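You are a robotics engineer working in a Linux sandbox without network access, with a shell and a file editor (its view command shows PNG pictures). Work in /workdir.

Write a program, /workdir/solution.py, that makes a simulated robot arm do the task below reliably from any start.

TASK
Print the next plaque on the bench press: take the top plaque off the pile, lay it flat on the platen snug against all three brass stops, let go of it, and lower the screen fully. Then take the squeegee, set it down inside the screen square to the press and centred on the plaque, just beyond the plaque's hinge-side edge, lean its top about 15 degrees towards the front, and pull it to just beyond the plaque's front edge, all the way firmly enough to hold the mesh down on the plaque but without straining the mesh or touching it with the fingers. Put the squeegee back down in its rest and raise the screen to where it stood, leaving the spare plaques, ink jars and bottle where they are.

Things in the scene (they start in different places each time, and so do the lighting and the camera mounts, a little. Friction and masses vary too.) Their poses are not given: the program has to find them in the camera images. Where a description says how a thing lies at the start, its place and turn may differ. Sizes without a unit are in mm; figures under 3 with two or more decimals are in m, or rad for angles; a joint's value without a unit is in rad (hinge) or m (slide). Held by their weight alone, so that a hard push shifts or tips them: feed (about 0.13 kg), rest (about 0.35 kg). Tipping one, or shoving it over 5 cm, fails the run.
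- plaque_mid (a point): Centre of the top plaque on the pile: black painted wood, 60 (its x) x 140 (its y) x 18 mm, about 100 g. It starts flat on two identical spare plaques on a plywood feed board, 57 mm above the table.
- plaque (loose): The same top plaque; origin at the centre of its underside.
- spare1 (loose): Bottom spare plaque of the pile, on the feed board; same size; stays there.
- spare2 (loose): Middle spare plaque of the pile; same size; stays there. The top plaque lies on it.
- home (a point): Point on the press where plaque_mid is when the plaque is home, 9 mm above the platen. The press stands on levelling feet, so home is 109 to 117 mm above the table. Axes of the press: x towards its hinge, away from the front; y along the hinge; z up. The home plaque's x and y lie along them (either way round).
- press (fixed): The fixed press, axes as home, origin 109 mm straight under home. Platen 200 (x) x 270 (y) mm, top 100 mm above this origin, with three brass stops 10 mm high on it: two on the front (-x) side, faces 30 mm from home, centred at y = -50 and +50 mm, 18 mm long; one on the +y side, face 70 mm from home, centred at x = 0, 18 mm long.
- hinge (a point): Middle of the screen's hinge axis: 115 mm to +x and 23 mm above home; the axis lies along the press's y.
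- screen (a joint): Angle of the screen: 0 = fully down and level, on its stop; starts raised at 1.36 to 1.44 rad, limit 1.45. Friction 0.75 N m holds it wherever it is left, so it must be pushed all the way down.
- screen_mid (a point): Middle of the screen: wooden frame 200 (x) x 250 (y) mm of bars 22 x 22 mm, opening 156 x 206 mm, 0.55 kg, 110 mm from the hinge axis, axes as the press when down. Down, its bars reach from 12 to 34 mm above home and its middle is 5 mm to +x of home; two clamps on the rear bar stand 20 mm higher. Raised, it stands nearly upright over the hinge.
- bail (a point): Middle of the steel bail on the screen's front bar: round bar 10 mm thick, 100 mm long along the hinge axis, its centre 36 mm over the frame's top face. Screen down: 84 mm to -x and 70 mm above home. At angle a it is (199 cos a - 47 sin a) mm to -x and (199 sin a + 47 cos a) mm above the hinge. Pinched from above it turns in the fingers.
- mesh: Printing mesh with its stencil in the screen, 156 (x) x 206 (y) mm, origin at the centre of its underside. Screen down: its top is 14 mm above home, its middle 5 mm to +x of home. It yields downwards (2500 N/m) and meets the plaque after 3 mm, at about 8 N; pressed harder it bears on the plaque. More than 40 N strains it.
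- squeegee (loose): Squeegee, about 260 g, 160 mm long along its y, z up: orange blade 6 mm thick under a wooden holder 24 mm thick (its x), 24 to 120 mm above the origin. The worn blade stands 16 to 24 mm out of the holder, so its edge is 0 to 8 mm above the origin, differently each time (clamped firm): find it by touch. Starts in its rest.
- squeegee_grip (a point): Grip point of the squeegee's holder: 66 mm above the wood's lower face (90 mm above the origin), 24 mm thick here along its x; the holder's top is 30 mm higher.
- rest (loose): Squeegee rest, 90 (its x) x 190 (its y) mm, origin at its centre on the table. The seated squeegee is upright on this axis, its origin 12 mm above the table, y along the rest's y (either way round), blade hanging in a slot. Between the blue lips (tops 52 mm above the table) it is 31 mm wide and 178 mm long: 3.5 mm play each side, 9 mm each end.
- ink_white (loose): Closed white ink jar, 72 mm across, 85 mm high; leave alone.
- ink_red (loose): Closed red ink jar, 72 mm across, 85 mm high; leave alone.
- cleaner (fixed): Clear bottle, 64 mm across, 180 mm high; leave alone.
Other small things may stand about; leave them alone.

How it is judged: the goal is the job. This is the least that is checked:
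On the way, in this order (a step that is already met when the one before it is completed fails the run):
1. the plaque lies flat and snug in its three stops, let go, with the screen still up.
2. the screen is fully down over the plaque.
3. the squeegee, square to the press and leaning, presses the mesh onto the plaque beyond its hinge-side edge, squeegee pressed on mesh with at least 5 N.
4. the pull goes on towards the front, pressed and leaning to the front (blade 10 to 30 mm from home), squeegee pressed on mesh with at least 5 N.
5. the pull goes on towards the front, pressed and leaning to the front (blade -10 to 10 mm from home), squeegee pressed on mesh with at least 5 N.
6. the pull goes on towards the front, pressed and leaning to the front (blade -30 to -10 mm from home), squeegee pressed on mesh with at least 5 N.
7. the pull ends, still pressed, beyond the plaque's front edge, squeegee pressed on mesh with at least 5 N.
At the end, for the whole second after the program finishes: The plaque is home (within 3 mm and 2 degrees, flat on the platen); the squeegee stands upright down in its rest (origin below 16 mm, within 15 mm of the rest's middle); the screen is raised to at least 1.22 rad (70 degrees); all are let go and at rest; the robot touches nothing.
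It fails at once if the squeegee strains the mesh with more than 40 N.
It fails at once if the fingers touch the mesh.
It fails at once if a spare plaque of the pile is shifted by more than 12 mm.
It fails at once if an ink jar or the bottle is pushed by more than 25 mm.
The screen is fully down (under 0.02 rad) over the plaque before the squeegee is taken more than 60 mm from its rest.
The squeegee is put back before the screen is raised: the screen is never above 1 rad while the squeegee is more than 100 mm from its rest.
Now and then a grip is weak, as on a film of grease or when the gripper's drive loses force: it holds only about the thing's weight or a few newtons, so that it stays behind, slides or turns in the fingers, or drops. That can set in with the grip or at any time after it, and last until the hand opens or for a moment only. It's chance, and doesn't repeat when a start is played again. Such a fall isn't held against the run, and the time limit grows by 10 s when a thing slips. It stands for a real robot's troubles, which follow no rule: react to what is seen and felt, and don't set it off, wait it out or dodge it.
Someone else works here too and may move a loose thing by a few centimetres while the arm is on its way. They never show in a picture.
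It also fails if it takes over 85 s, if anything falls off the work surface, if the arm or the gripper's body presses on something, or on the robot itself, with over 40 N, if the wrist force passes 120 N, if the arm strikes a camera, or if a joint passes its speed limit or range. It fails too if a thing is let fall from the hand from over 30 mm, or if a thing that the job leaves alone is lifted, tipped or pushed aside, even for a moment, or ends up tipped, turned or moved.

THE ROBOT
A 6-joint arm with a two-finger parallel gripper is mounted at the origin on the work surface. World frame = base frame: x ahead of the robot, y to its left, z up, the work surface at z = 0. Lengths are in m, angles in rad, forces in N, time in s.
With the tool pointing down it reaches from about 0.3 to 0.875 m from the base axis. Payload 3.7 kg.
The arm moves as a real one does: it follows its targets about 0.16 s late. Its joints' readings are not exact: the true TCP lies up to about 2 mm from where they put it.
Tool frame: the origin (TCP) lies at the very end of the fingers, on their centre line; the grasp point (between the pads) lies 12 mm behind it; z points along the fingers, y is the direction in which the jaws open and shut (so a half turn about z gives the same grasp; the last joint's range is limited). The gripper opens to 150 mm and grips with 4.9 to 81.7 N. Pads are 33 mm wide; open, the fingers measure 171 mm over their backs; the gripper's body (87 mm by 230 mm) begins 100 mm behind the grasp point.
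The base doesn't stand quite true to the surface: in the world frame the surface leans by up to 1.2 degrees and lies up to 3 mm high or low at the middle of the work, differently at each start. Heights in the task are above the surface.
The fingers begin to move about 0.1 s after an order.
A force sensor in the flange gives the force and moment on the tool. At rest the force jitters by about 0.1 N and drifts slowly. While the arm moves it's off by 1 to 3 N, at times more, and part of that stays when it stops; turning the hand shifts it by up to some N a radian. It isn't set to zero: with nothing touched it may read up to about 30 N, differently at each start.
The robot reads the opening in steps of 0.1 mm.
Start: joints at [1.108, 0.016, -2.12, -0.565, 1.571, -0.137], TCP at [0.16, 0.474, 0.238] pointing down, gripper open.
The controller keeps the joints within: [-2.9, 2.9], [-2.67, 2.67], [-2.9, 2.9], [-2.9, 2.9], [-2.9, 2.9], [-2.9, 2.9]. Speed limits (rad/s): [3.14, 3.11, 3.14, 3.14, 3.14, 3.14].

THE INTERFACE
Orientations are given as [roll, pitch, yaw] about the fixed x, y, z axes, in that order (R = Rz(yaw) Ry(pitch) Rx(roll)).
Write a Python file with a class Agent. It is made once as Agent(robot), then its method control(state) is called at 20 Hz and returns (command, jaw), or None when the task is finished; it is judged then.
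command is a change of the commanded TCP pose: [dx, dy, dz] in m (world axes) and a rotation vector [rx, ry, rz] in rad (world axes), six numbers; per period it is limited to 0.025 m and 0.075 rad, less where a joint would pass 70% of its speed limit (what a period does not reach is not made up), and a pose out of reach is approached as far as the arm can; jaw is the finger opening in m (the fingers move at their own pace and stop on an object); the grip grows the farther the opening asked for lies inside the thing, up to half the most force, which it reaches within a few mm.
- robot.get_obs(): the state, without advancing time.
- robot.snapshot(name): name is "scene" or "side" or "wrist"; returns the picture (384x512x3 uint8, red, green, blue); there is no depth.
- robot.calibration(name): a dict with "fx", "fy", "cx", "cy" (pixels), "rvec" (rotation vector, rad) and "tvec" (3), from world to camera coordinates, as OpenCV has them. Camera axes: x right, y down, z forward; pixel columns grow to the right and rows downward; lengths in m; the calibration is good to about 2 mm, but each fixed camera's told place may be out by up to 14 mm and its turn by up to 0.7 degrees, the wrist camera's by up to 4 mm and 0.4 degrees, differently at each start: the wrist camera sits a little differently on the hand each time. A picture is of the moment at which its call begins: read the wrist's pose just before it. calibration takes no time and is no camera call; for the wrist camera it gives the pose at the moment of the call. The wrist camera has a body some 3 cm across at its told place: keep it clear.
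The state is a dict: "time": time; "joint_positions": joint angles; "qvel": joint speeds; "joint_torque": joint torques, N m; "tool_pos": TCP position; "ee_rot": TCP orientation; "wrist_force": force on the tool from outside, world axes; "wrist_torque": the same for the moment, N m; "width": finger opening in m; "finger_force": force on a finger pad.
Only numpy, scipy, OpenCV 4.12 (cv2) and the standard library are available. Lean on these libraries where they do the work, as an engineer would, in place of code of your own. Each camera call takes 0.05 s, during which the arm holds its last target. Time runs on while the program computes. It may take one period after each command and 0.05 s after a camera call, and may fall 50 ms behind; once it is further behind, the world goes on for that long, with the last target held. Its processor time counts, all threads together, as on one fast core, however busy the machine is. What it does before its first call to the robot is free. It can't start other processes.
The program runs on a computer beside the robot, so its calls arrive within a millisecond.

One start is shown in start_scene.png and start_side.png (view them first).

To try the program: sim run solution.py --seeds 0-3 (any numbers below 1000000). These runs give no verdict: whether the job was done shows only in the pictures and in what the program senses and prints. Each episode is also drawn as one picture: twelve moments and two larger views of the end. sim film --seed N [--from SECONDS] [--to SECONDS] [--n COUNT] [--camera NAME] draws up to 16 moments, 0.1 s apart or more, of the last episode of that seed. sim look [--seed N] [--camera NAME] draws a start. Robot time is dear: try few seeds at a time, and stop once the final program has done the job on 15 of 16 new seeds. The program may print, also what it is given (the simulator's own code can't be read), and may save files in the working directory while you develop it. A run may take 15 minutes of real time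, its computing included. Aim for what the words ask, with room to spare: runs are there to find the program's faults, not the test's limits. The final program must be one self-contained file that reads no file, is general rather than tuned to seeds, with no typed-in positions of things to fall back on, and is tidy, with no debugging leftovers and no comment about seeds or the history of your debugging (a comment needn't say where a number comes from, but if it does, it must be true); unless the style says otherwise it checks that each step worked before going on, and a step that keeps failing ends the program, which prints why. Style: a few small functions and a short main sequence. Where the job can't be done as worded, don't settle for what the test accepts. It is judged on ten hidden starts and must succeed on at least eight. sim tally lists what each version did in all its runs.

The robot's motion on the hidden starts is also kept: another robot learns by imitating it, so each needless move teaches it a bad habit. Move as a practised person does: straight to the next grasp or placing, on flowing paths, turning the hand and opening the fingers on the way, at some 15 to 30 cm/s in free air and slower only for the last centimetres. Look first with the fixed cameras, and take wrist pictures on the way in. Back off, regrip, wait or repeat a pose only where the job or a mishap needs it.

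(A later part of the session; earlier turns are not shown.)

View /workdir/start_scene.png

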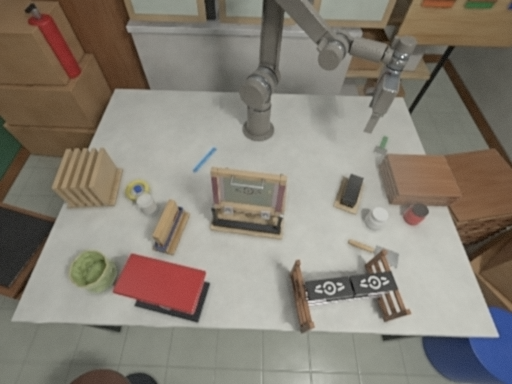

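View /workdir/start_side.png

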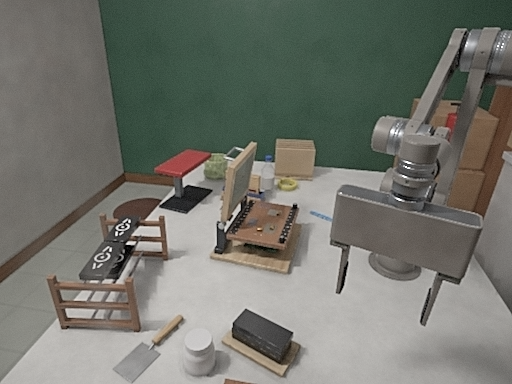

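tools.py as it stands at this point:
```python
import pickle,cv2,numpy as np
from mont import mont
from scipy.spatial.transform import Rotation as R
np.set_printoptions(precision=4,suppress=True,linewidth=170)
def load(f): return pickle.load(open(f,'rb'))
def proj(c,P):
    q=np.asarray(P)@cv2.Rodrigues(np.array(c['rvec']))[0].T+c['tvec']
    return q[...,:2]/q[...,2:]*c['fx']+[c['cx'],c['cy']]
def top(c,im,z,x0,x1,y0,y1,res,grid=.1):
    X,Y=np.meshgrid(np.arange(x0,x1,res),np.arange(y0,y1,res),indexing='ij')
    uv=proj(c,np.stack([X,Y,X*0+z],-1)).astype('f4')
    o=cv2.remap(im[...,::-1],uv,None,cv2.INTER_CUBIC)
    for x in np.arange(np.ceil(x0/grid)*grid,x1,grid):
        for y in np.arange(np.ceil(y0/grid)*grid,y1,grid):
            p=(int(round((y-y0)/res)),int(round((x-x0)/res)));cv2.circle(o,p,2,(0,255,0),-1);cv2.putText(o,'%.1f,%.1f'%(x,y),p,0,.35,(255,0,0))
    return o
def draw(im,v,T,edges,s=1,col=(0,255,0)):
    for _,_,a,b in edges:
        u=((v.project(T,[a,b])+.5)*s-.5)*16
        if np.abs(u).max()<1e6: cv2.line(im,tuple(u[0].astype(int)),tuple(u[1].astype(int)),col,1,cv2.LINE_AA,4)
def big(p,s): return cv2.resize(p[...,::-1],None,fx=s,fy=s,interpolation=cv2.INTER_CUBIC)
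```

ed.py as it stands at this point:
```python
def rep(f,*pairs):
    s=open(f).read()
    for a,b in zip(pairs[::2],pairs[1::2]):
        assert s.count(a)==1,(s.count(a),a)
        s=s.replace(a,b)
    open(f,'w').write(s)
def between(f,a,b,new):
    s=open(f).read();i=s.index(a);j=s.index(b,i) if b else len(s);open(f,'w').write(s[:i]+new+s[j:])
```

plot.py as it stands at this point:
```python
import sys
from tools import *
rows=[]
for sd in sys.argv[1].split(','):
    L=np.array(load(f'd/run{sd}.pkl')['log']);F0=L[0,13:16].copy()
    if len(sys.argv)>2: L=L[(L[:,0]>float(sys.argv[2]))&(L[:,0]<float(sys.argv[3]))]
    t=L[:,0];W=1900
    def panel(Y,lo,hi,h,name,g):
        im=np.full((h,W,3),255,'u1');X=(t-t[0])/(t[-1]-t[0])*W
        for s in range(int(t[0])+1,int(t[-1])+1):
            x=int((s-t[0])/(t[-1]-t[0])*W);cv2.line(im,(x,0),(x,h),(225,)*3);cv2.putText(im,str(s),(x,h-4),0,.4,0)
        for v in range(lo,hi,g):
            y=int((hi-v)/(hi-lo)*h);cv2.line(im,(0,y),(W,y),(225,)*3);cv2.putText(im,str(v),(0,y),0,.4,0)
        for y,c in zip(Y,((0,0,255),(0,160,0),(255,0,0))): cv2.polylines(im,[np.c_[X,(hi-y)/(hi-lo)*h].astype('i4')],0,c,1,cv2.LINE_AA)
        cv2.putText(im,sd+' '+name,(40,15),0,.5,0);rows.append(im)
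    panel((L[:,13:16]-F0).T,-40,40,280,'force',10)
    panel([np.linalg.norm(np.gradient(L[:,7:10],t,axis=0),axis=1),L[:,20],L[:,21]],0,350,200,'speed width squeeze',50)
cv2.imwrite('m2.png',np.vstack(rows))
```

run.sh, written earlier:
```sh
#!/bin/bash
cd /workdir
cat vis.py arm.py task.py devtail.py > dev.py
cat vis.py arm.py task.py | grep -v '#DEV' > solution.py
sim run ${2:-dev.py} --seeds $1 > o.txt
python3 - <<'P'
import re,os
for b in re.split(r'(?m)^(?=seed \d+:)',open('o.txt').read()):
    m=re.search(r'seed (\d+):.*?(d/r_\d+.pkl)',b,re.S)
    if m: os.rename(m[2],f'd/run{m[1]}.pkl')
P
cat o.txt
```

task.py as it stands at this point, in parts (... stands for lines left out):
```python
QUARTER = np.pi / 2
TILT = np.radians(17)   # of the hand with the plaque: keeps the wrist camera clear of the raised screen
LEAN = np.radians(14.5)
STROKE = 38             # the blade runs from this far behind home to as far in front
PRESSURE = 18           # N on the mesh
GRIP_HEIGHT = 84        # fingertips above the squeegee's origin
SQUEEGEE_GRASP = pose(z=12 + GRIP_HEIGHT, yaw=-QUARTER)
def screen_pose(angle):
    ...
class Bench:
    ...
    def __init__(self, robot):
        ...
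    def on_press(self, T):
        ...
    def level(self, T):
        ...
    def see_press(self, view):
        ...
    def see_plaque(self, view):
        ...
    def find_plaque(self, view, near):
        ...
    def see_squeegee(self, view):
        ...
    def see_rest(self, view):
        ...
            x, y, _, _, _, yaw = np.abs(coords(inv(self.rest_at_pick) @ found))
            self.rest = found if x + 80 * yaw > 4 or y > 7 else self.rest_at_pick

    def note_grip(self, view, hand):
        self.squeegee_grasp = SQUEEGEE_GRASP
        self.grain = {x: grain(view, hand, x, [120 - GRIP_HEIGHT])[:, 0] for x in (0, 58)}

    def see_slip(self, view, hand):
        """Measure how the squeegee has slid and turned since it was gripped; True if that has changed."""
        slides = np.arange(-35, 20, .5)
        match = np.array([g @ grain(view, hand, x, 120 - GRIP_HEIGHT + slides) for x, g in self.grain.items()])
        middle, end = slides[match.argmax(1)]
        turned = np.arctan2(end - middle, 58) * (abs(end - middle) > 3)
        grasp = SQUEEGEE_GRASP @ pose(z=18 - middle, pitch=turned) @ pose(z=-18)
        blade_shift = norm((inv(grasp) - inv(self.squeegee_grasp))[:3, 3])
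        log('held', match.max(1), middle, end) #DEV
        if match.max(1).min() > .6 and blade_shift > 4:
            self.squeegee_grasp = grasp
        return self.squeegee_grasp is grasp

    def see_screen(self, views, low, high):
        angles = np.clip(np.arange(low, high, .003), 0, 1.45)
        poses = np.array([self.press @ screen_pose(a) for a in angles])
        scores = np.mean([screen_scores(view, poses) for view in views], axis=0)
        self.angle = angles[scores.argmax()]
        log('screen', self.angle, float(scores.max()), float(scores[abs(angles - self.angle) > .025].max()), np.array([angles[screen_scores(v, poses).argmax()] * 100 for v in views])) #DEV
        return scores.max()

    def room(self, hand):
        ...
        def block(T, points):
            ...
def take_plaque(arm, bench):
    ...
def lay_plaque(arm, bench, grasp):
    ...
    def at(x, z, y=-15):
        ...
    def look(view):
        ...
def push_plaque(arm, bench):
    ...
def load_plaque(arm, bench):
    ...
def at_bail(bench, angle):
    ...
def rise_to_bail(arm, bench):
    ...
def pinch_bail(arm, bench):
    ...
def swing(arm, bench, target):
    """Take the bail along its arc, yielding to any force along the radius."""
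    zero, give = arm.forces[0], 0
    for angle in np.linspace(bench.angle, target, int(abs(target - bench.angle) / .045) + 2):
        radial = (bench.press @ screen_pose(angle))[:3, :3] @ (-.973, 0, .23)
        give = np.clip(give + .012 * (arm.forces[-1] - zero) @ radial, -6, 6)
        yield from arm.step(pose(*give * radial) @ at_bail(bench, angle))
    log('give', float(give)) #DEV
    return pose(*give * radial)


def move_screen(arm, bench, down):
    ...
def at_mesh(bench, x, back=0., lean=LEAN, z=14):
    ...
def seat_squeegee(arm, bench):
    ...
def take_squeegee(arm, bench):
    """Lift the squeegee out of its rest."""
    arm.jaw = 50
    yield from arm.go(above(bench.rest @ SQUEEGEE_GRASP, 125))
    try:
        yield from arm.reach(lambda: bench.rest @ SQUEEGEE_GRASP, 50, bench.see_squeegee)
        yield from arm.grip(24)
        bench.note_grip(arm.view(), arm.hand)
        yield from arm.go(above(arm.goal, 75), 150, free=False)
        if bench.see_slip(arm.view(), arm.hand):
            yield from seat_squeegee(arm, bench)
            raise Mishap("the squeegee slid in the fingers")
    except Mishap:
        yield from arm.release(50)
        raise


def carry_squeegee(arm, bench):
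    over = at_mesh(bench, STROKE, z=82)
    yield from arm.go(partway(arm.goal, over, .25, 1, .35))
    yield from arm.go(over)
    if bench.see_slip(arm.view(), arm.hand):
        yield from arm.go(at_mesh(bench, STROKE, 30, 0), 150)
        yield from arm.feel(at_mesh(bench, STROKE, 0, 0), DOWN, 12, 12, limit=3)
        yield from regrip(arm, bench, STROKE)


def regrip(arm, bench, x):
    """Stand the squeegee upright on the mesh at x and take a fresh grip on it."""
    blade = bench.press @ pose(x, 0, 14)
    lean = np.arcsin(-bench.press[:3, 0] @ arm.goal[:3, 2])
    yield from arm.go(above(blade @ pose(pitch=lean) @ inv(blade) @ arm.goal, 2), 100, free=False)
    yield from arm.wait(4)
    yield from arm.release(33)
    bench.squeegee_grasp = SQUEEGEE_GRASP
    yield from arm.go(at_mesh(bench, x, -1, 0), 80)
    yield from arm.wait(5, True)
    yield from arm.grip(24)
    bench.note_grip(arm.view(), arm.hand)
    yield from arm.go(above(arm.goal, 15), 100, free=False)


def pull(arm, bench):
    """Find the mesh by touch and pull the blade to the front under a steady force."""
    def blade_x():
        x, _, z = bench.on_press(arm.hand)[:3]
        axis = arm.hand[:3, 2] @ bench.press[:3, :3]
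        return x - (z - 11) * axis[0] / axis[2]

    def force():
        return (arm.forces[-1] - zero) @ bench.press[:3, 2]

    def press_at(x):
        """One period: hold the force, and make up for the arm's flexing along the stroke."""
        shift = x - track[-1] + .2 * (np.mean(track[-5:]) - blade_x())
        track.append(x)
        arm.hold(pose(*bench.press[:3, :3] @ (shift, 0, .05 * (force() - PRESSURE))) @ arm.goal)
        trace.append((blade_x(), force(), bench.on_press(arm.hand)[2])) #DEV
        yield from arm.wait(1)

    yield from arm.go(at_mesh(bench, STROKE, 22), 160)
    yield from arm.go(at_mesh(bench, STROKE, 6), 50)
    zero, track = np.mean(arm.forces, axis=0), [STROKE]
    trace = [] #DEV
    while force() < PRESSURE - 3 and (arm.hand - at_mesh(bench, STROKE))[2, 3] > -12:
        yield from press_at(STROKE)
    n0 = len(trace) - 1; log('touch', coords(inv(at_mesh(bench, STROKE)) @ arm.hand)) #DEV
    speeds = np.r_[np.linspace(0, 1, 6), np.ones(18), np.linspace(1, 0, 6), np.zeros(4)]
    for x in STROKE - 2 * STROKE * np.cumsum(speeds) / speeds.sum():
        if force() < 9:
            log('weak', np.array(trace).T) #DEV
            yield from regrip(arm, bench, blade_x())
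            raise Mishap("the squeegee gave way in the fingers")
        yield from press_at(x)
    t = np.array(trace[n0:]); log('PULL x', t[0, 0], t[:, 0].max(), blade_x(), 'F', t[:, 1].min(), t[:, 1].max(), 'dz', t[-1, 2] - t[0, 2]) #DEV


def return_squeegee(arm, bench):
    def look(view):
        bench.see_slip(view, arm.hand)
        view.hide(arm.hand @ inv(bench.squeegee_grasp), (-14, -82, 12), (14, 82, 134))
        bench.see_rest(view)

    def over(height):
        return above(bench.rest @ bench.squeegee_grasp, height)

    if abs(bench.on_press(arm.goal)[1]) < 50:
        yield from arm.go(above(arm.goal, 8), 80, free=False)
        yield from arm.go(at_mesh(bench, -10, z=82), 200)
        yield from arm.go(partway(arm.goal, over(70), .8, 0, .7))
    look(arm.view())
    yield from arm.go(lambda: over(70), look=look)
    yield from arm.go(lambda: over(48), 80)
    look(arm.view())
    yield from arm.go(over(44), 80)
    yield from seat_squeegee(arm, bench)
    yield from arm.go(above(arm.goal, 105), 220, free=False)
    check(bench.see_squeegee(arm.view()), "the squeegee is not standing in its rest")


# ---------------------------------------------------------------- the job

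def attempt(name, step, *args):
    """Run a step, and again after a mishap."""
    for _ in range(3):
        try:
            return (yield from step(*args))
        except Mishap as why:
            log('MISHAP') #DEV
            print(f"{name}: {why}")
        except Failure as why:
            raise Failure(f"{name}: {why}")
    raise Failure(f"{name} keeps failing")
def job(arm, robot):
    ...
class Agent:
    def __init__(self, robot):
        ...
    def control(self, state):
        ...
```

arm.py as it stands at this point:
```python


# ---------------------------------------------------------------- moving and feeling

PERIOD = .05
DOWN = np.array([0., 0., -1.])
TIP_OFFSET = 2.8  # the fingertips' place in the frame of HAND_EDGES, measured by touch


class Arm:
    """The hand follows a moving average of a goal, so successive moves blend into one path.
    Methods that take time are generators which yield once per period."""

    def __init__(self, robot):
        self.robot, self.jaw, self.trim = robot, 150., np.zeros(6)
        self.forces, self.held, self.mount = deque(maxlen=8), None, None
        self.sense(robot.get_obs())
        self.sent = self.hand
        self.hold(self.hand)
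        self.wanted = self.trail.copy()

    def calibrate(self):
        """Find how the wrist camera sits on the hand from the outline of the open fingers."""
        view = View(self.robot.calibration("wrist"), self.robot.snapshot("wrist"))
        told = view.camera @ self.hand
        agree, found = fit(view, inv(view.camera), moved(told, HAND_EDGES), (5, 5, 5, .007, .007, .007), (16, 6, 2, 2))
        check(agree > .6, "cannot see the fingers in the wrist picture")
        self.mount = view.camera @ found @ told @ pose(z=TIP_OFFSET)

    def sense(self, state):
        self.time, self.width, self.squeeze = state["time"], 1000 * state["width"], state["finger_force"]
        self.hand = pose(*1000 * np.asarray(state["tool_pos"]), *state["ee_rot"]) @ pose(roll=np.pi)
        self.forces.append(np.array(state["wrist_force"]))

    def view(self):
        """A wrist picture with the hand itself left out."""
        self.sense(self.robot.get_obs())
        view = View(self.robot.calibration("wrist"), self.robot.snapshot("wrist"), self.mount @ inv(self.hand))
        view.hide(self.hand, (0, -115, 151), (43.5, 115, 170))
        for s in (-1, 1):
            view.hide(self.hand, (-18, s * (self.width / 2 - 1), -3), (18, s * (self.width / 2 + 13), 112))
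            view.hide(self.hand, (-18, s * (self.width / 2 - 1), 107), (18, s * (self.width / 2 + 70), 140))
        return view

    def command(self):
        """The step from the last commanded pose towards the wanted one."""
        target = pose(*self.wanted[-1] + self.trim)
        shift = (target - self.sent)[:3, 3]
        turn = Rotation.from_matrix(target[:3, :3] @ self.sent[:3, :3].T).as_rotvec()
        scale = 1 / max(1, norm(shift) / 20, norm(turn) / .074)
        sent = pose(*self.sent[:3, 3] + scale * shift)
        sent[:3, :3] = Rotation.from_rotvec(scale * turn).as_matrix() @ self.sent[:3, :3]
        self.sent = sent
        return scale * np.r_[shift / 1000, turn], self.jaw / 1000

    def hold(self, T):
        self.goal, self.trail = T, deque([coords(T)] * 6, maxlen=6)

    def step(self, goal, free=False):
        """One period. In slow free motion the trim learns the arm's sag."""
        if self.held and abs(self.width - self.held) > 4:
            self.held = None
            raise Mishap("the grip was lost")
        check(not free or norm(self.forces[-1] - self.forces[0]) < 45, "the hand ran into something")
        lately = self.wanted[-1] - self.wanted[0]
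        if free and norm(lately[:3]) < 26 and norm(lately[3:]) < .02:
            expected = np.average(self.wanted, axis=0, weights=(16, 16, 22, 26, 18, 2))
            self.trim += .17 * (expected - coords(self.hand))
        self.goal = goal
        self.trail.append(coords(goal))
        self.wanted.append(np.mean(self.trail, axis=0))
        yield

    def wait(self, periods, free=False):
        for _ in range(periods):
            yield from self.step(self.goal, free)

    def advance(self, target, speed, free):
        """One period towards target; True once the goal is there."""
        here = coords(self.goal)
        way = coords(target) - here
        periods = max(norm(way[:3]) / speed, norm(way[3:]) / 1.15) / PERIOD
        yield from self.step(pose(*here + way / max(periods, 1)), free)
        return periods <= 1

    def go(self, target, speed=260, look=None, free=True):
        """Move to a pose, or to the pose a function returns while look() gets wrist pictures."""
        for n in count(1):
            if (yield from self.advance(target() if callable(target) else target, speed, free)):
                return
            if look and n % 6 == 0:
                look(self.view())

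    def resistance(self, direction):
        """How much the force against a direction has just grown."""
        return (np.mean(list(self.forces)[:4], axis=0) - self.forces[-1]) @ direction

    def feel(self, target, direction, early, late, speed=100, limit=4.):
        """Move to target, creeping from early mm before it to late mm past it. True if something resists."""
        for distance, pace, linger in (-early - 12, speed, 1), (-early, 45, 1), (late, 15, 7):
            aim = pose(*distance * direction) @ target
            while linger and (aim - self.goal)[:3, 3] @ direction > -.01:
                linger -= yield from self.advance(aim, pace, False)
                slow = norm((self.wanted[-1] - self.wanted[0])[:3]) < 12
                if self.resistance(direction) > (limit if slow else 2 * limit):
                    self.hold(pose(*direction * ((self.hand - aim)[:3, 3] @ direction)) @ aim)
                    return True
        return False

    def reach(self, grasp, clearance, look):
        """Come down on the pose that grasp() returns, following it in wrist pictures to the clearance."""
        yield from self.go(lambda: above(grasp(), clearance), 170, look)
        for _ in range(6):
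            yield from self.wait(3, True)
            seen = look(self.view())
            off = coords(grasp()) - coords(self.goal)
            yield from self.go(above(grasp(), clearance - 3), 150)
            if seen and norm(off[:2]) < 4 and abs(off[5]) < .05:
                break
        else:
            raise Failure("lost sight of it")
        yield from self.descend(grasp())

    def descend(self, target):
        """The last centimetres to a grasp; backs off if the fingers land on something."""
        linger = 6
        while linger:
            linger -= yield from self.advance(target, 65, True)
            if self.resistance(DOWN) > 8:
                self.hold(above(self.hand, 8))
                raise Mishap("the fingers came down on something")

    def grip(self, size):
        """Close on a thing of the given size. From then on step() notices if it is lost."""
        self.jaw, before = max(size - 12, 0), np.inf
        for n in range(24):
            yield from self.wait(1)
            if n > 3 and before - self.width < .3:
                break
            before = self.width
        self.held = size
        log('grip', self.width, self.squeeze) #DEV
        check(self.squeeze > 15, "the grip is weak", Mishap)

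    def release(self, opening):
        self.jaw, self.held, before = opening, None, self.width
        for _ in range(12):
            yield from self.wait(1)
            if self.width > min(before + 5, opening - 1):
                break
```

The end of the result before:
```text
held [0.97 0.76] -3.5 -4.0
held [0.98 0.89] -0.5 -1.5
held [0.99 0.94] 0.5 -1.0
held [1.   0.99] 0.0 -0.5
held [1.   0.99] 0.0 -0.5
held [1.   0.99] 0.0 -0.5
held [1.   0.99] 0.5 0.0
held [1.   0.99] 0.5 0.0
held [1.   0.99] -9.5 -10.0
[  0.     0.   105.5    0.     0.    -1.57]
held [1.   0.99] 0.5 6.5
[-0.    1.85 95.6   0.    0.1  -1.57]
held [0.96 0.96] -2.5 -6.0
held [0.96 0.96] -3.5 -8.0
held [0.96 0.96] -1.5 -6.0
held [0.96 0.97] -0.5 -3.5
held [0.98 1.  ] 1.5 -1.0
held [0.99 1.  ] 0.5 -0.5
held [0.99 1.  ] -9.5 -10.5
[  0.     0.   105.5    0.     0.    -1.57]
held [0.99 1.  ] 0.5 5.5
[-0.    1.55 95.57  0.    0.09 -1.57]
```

```bash
cd /workdir; cat > t8.py <<'E'
from tools import *
from lib import *
np.set_printoptions(precision=2)
o=[]
for sd,a,z in((5,18,23),(2,13,20)):
  L=load(f'd/run{sd}.pkl')
  for i in range(a,z):
    t,c,p,cam=L['snaps'][i];v=View(c,p,cam);H=inv(cam)@L['mount'];o.append(big(p[90:330,175:275],3))
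    if i==a:G={x:grain(v,H,x,[36])[:,0] for x in(0,58)};continue
    s=np.arange(-35,20,.5);ys=np.arange(-2,2,.1)
    for x,g in G.items():
        M=np.array([g@grain(v,H@pose(y=y),x,36+s) for y in ys]);j,k=np.unravel_index(M.argmax(),M.shape);print('%.2f y%.1f z%.1f'%(M.max(),ys[j],s[k]),end=' | ')
    print(t)
mont(o,6,'m1.png')
E
python3 t8.py
```

View /workdir/m1.png

```text
0.97 y0.3 z-6.5 | 0.76 y-0.2 z-2.5 | 27.0833
0.98 y-0.1 z0.5 | 0.89 y0.0 z-1.5 | 32.7333
0.99 y-0.1 z1.5 | 0.94 y0.1 z-1.5 | 33.0333
1.00 y0.0 z0.0 | 0.99 y0.0 z-0.5 | 33.5833
0.98 y0.9 z-10.5 | 0.96 y-0.3 z-4.0 | 22.775
0.97 y0.5 z-8.5 | 0.96 y-0.4 z-5.5 | 27.775
0.98 y0.8 z-9.0 | 0.96 y-0.3 z-4.0 | 28.075
0.98 y0.6 z-5.5 | 0.97 y-0.4 z-0.5 | 28.375
0.98 y0.2 z-0.5 | 1.00 y-0.2 z0.5 | 28.825
0.99 y0.0 z0.5 | 1.00 y0.0 z-0.5 | 29.325
```

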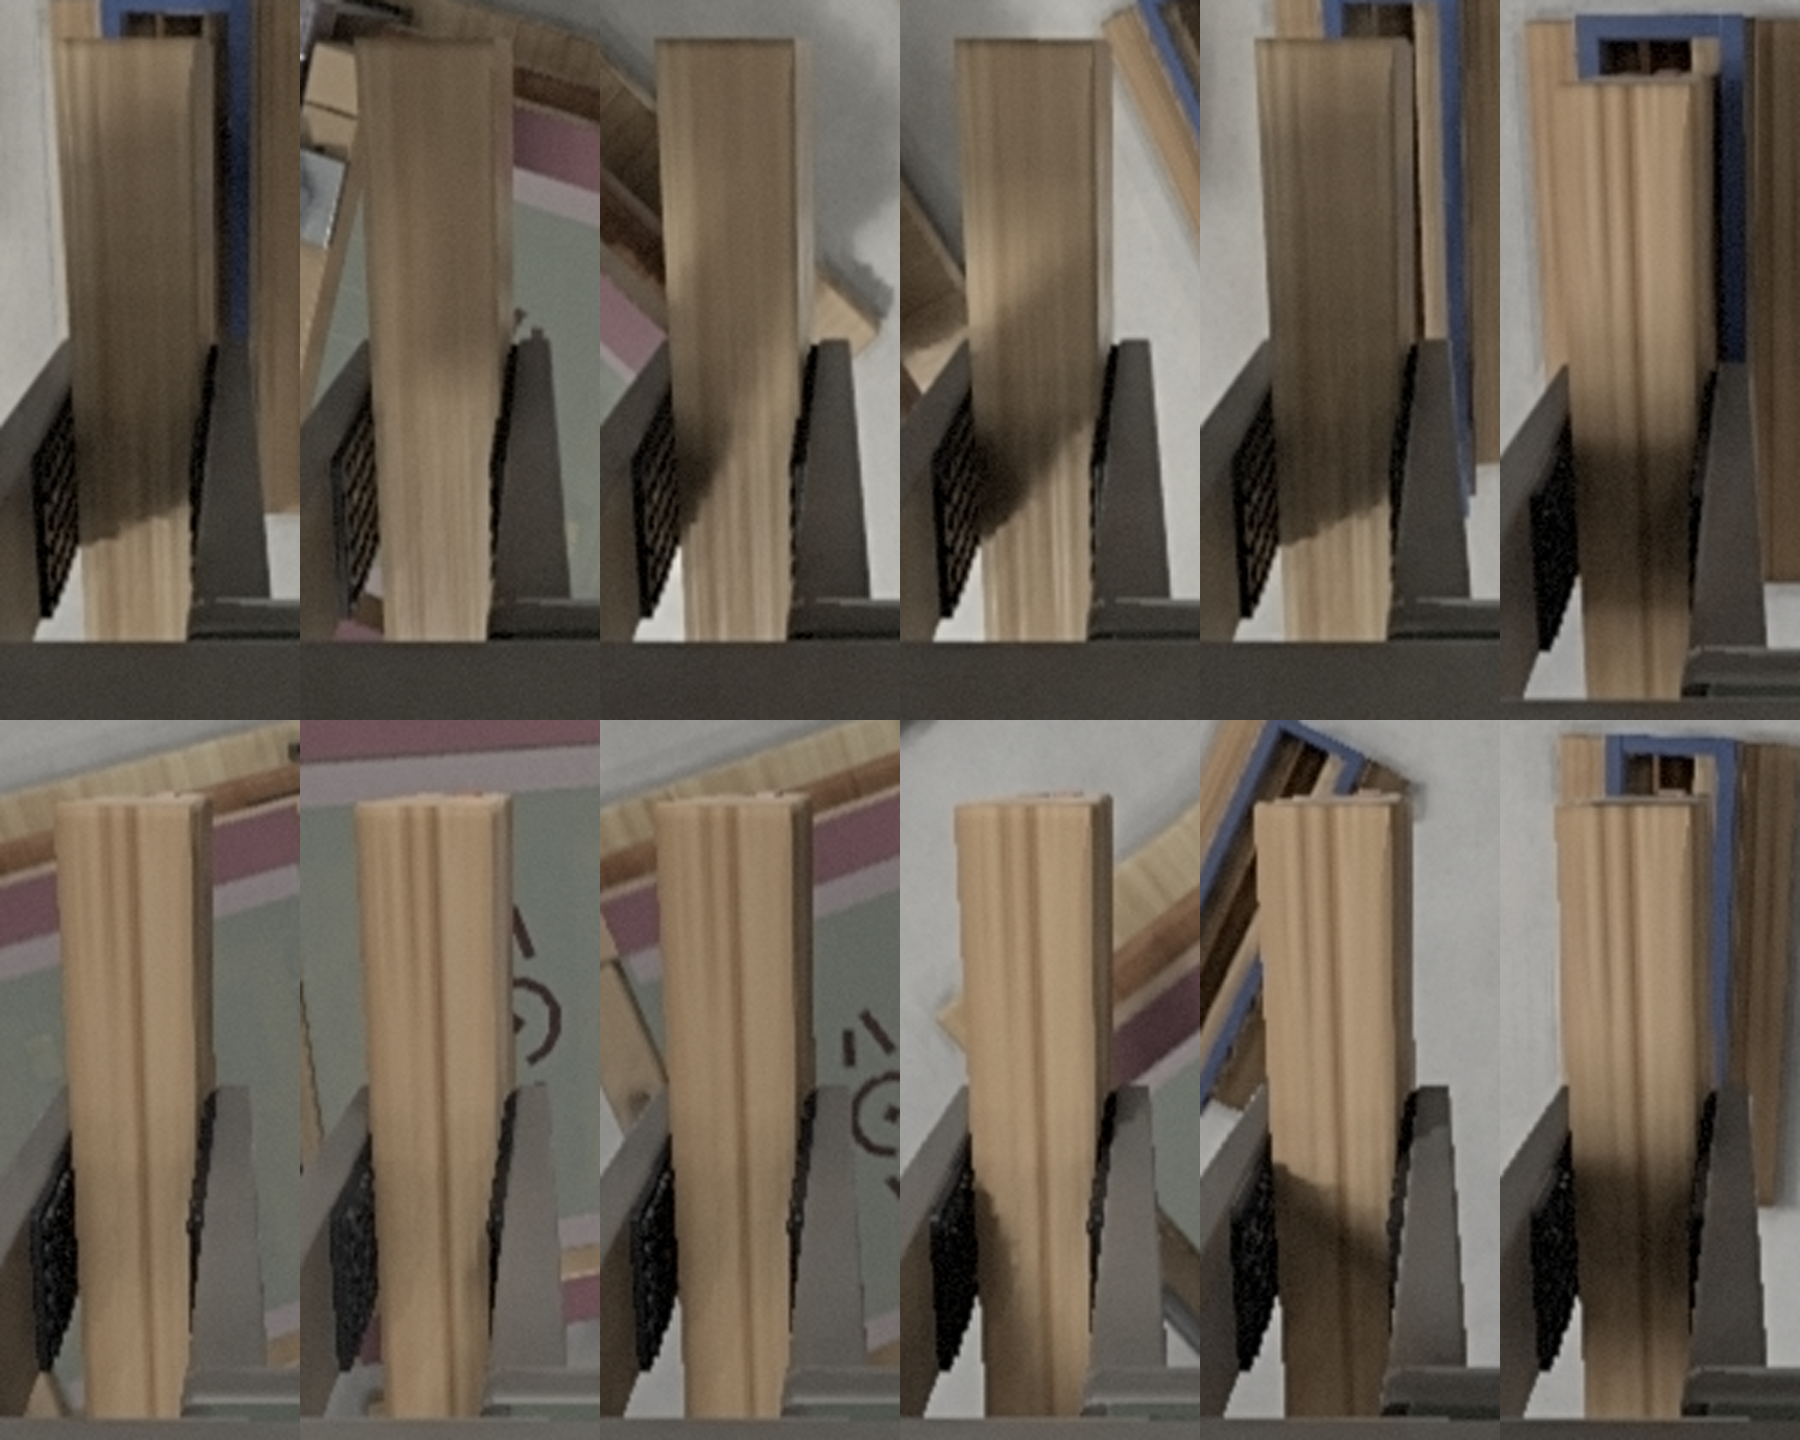

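```bash
cd /workdir; python3 - <<'E'
from ed import *
between('task.py','    def see_slip','    def see_screen','''    def see_slip(self, view, hand, at_rest=True):
        """Measure how the squeegee has slid and turned since it was gripped; True if that has changed.
        Away from the rest the grain is lit differently, and only a long slide can be told."""
        slides = np.arange(-35, 20, .5)
        match = np.array([g @ grain(view, hand, x, 120 - GRIP_HEIGHT + slides) for x, g in self.grain.items()])
        middle, end = slides[match.argmax(1)]
        turned = np.arctan2(end - middle, 58) if at_rest and abs(end - middle) > 3 else 0
        grasp = SQUEEGEE_GRASP @ pose(z=18 - middle, pitch=turned) @ pose(z=-18)
        blade_shift = norm((inv(grasp) - inv(self.squeegee_grasp))[:3, 3])
        log('held', match.max(1), middle, end) #DEV
        if match.max(1).min() > .7 and abs(end - middle) < 15 and blade_shift > (4 if at_rest else 11):
            self.squeegee_grasp = grasp
        return self.squeegee_grasp is grasp

''')
rep('task.py','''    bench.note_grip(arm.view(), arm.hand)
    yield from arm.go(above(arm.goal, 15)''','''    yield from arm.go(above(arm.goal, 15)''',
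'''    if bench.see_slip(arm.view(), arm.hand):
        yield from arm.go(at_mesh''','''    if bench.see_slip(arm.view(), arm.hand, at_rest=False):
        yield from arm.go(at_mesh''','STROKE, z=82','STROKE, z=90',
'''    yield from arm.go(at_mesh(bench, STROKE, 22), 160)
    yield from arm.go(at_mesh(bench, STROKE, 6), 50)
    zero, track = np.mean(arm.forces, axis=0), [STROKE]
''','''    check(arm.held, "the squeegee has dropped")
    yield from arm.go(at_mesh(bench, STROKE, 26), 160)
    yield from arm.feel(at_mesh(bench, STROKE, 4), -arm.goal[:3, 2], 0, 0, 60, limit=3)
    zero, track = arm.earlier_force(), [STROKE]
''','[2, 3] > -12','[2, 3] > -14','''    yield from arm.go(above(arm.goal, 15), 100, free=False)
''','''    yield from arm.go(above(arm.goal, 12), 100, free=False)
''','zero, give = arm.forces[0], 0','zero, give = arm.earlier_force(), 0')
rep('arm.py','''    def resistance(''','''    def earlier_force(self):
        return np.mean(list(self.forces)[:4], axis=0)

    def resistance(''','(np.mean(list(self.forces)[:4], axis=0) - self','(self.earlier_force() - self')
between('task.py','def return_squeegee','# ------','''def return_squeegee(arm, bench):
    def look(view):
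        view.hide(arm.hand @ inv(bench.squeegee_grasp), (-14, -82, 12), (14, 82, 134))
        bench.see_rest(view)
        return view

    def over(height):
        return above(bench.rest @ bench.squeegee_grasp, height)

    try:
        if abs(bench.on_press(arm.goal)[1]) < 50:
            yield from arm.go(above(arm.goal, 8), 80, free=False)
            yield from arm.go(at_mesh(bench, -10, z=90), 200, free=False)
            yield from arm.go(partway(arm.goal, over(80), .8, 0, .7))
        look(arm.view())
        yield from arm.go(lambda: over(80), look=look)
        yield from arm.go(lambda: over(52), 70)
        bench.see_slip(look(arm.view()), arm.hand)
        yield from arm.go(over(48), 80)
        yield from seat_squeegee(arm, bench)
    except Mishap:
        if arm.held:
            raise
        print("The squeegee slipped out on its way back.")
        yield from arm.release(50)
    yield from arm.go(above(arm.goal, 60), 200, free=False)
    yield from arm.go(above(bench.rest @ SQUEEGEE_GRASP, 120), 220)
    check(bench.see_squeegee(arm.view()), "the squeegee is not standing in its rest")


''')
E
./run.sh 5-7; python3 plot.py 5,6,7
```

View /workdir/m2.png

```text
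seed 5: ran (36.5 s, 0.15 s of it while the program computed)
  peaks (forces smoothed over 0.04 s; joint_speed as a share of its limit): {'wrist_N': 98.38, 'joint_speed': 0.52}
  printed:
    0.00 room [150.23 215.92]
    1.60 plaque 0.950 [397.55 364.22  68.42  -0.    -0.    81.67]
    1.90 plaque 0.960 [397.67 364.63  68.33   0.    -0.    81.75]
    2.15 plaque 0.870 [397.65 365.05  68.15  -0.    -0.    81.63]
    2.80 at [ 0.29  0.97  0.28  0.09  0.09 -0.03]
    3.05 grip 139.762 40.843
    4.65 press 0.826 [553.14 -31.73 108.47   0.66   0.29  -4.7 ]
    4.95 press 0.830 [553.12 -31.24 108.72   0.7    0.72  -4.87]
    5.25 press 0.841 [553.04 -31.11 108.22   1.19   0.38  -4.88]
    5.70 press 0.892 [553.28 -30.7  108.36   0.95   0.59  -4.87]
    6.60 down True [  4.97 -15.12  -1.41   0.    -0.07  -0.01]
    7.50 front True [  0.21 -14.43  -1.24   0.01  -0.11  -0.02]
    8.90 side True [  0.02   3.05   5.01   3.96 -16.97  -0.03] 146.020
    9.70 press 0.872 [553.17 -30.63 108.43   0.98   0.83  -4.83]
    9.70 plaque 0.740 [553.29 -31.06 117.43   0.98   0.84  -5.01]
    9.70 HOME [ 0.03 -0.26  9.   -0.    0.   -0.18]
    11.20 screen 1.352 3.209 1.628 [135.2 135.2]
    12.25 at [-0.44  0.14  1.47 -0.09  0.01 -0.1 ]
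    12.60 grip 9.536 40.850
    14.05 give -1.227
    15.35 shut [-83.52   0.47  47.18   0.13   0.05 -90.  ]
    17.40 squeegee 1.611 0.517 1.000 [ 440.99 -332.01  -12.05    0.91   -0.91   80.33]
    17.80 squeegee 1.784 0.386 1.000 [ 441.15 -332.12  -13.12    0.91   -0.91   80.45]
    19.20 grip 23.840 40.756
    19.70 held [1.   0.99] 0.000 0.000
    21.25 held [0.97 0.7 ] -3.000 -4.000
    23.45 touch [ 0.1   0.82 -7.62  0.47 -0.02 -0.04]
    25.15 PULL x 39.928 40.434 -40.611 F 14.334 18.326 dz -1.066
    26.70 rest 0.574 [ 2.41 -0.27 -0.07 -0.    0.   -0.08]
    27.00 rest 0.491 [ 1.14  0.17  0.02 -0.   -0.    0.05]
    27.60 rest 0.673 [ 0.16 -0.14 -0.03 -0.   -0.   -0.25]
    27.60 held [1.   0.99] 0.000 -0.500
    28.95 seat True [ 0.24 -0.22 -0.26 -0.07 -0.04 -0.03]
    29.75 squeegee 1.801 0.449 1.000 [ 441.21 -331.83  -13.35    0.91   -0.91   80.11]
    32.05 at [-0.74 -0.44  1.72 -0.12  0.02 -0.12]
    32.40 grip 9.536 40.850
    d/r_14725063.pkl
    d/r_14725063.pkl
    d/r_14725063.pkl
    d/r_14725063.pkl
    d/r_14725063.pkl
    34.00 give 6.000
    35.15 screen 1.352 3.307 1.878 [135.2]
    Plaque printed.
    d/r_14725063.pkl
seed 6: ran (37.46 s, 0.16 s of it while the program computed)
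  peaks (forces smoothed over 0.04 s; joint_speed as a share of its limit): {'wrist_N': 75.27, 'joint_speed': 0.54}
  printed:
    0.00 room [ 91.32 156.57]
    1.71 plaque 0.890 [424.77 373.07  69.03   0.     0.    90.4 ]
    2.01 plaque 0.850 [424.75 373.01  68.9    0.     0.    90.4 ]
    2.26 plaque 0.790 [424.55 372.89  68.75   0.     0.    90.55]
    2.91 at [0.42 1.37 0.48 0.14 0.02 0.04]
    3.16 grip 139.762 40.843
    4.86 press 0.829 [562.46  69.48 110.47   0.01   0.39  -2.81]
    5.16 press 0.833 [561.59  46.55 110.64  -0.05   0.73  -2.85]
    5.46 press 0.841 [562.63  69.69 110.83   0.46   0.57  -2.86]
    5.86 press 0.886 [562.69  69.97 111.18   0.15   0.87  -2.84]
    6.66 down True [  4.48 -15.08  -0.19   0.05  -0.01   0.04]
    7.51 front True [  0.5  -15.21  -0.05   0.03  -0.09   0.05]
    8.91 side True [ -0.23   3.21   5.09   4.03 -16.98   0.01] 146.020
    9.71 press 0.871 [562.88  70.04 111.25   0.1    0.97  -2.84]
    9.71 plaque 0.850 [563.51  69.84 120.24   0.1    0.97  -3.04]
    9.71 HOME [ 0.49 -0.15  9.   -0.    0.   -0.2 ]
    11.21 screen 1.400 3.302 1.978 [139.4 140. ]
    12.26 at [ 0.13  0.31  1.36 -0.1  -0.   -0.15]
    12.61 grip 9.536 40.850
    14.11 give 0.575
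    15.11 shut [-83.72  -0.1   52.38   0.17   0.06 -90.05]
    17.51 squeegee 1.734 0.351 1.000 [ 354.74 -276.08   -2.77    0.91   -0.37  103.  ]
    17.86 squeegee 1.738 0.402 1.000 [ 354.25 -275.51   -3.44    0.91   -1.69  102.99]
    19.26 grip 23.840 40.660
    19.76 held [1.   0.99] 0.000 0.000
    21.56 held [0.92 0.78] -9.000 -10.000
    23.71 touch [-0.59  0.44 -7.12  0.38  0.02  0.02]
    25.41 PULL x 39.274 40.207 -40.706 F 13.705 18.680 dz -0.344
    27.21 rest 0.713 [ 0.61 -1.03  3.41 -0.    0.    0.12]
    27.51 rest 0.682 [ 0.09 -0.87  3.65 -0.    0.    0.16]
    28.16 rest 0.500 [-0.14  0.42 -0.   -0.    0.    0.73]
    28.16 held [1.   0.99] 0.000 0.000
    29.51 seat True [ 0.45 -0.27 -0.28 -0.11 -0.04  0.12]
    30.31 squeegee 1.753 0.305 1.000 [ 353.99 -275.63   -5.14    0.9    -0.37  103.32]
    32.96 at [-0.72 -0.39  1.84 -0.1   0.   -0.11]
    33.31 grip 9.536 40.850
    d/r_14842442.pkl
    d/r_14842442.pkl
    d/r_14842442.pkl
    34.96 give 6.000
    36.11 screen 1.403 3.461 2.231 [140.3]
    Plaque printed.
    d/r_14842442.pkl
seed 7: ran (38.25 s, 0.15 s of it while the program computed)
  peaks (forces smoothed over 0.04 s; joint_speed as a share of its limit): {'wrist_N': 90.74, 'joint_speed': 0.53}
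  printed:
    0.00 room [107.1   68.71]
    3.65 plaque 0.880 [ 511.55 -244.27   60.42   -0.      0.     88.75]
    3.95 plaque 0.920 [ 511.43 -244.04   60.33   -0.      0.     88.85]
    4.25 plaque 0.940 [ 511.23 -243.95   59.98    0.     -0.     88.72]
    4.90 at [ 0.44  0.26  0.21  0.07 -0.11 -0.08]
    5.15 grip 139.762 40.838
    6.85 press 0.760 [554.54  46.49 115.05   0.82  -0.29  -6.13]
    7.15 press 0.791 [556.94  69.48 115.41   0.94  -0.26  -6.12]
    7.45 press 0.760 [554.5   46.58 115.15   0.67  -0.41  -6.13]
    7.85 press 0.869 [554.63  46.57 115.18   0.84  -0.13  -6.09]
    8.80 down True [  5.04 -14.92  -1.46   0.04  -0.04  -0.14]
    9.70 front True [  0.06 -14.89  -1.29   0.06  -0.07  -0.2 ]
    11.10 side True [  0.29   3.19   5.2    3.93 -17.    -0.14] 146.020
    11.90 press 0.876 [554.71  46.58 115.27   0.83  -0.06  -6.08]
    11.90 plaque 0.780 [554.95  46.27 124.27   0.84  -0.06  -6.41]
    11.90 HOME [ 0.29 -0.16  9.    0.    0.   -0.33]
    13.40 screen 1.403 3.432 1.644 [140.3 140.3]
    14.45 at [-0.61 -0.42  1.41  0.09  0.03  0.09]
    14.80 grip 9.536 40.847
    16.30 give 0.936
    17.35 shut [-83.4    0.72  53.09  -0.39  -0.05  90.07]
    19.50 squeegee 1.685 0.596 1.000 [461.53 324.55   0.76  -0.04  -0.86  82.17]
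    19.80 squeegee 1.849 0.588 1.000 [461.7  324.51   1.65  -0.04  -0.9   82.15]
    21.20 grip 23.840 40.845
    21.70 held [1. 1.] 0.000 0.000
    23.20 held [0.81 0.87] 0.500 -5.000
    25.05 touch [ 0.38 -0.01 -1.91 -0.44 -0.06  0.05]
    26.75 PULL x 38.950 39.983 -40.687 F 13.960 18.609 dz -0.632
    28.30 rest 0.650 [-1.2  -0.76 -0.07 -0.    0.   -0.01]
    28.60 rest 0.732 [-0.48 -0.4  -0.01 -0.    0.   -0.05]
    29.20 rest 0.731 [ 0.36 -0.05 -0.06 -0.   -0.   -0.1 ]
    29.20 held [1. 1.] 0.000 0.000
    30.55 seat True [-0.1   0.73 -0.24  0.05 -0.09 -0.05]
    31.35 squeegee 1.827 0.519 1.000 [461.83 325.08   0.73  -0.04  -0.55  81.91]
    33.75 at [-0.51  0.27  1.75  0.11 -0.01  0.09]
    34.10 grip 9.536 40.849
    d/r_14405547.pkl
    d/r_14405547.pkl
    d/r_14405547.pkl
    d/r_14405547.pkl
    35.75 give 6.000
    36.90 screen 1.409 3.131 1.950 [140.9]
    Plaque printed.
    d/r_14405547.pkl
seed 5 drawn, picture: /workdir/pics/film_51_5.png
seed 6 drawn, picture: /workdir/pics/film_51_6.png
seed 7 drawn, picture: /workdir/pics/film_51_7.png
3 run
```

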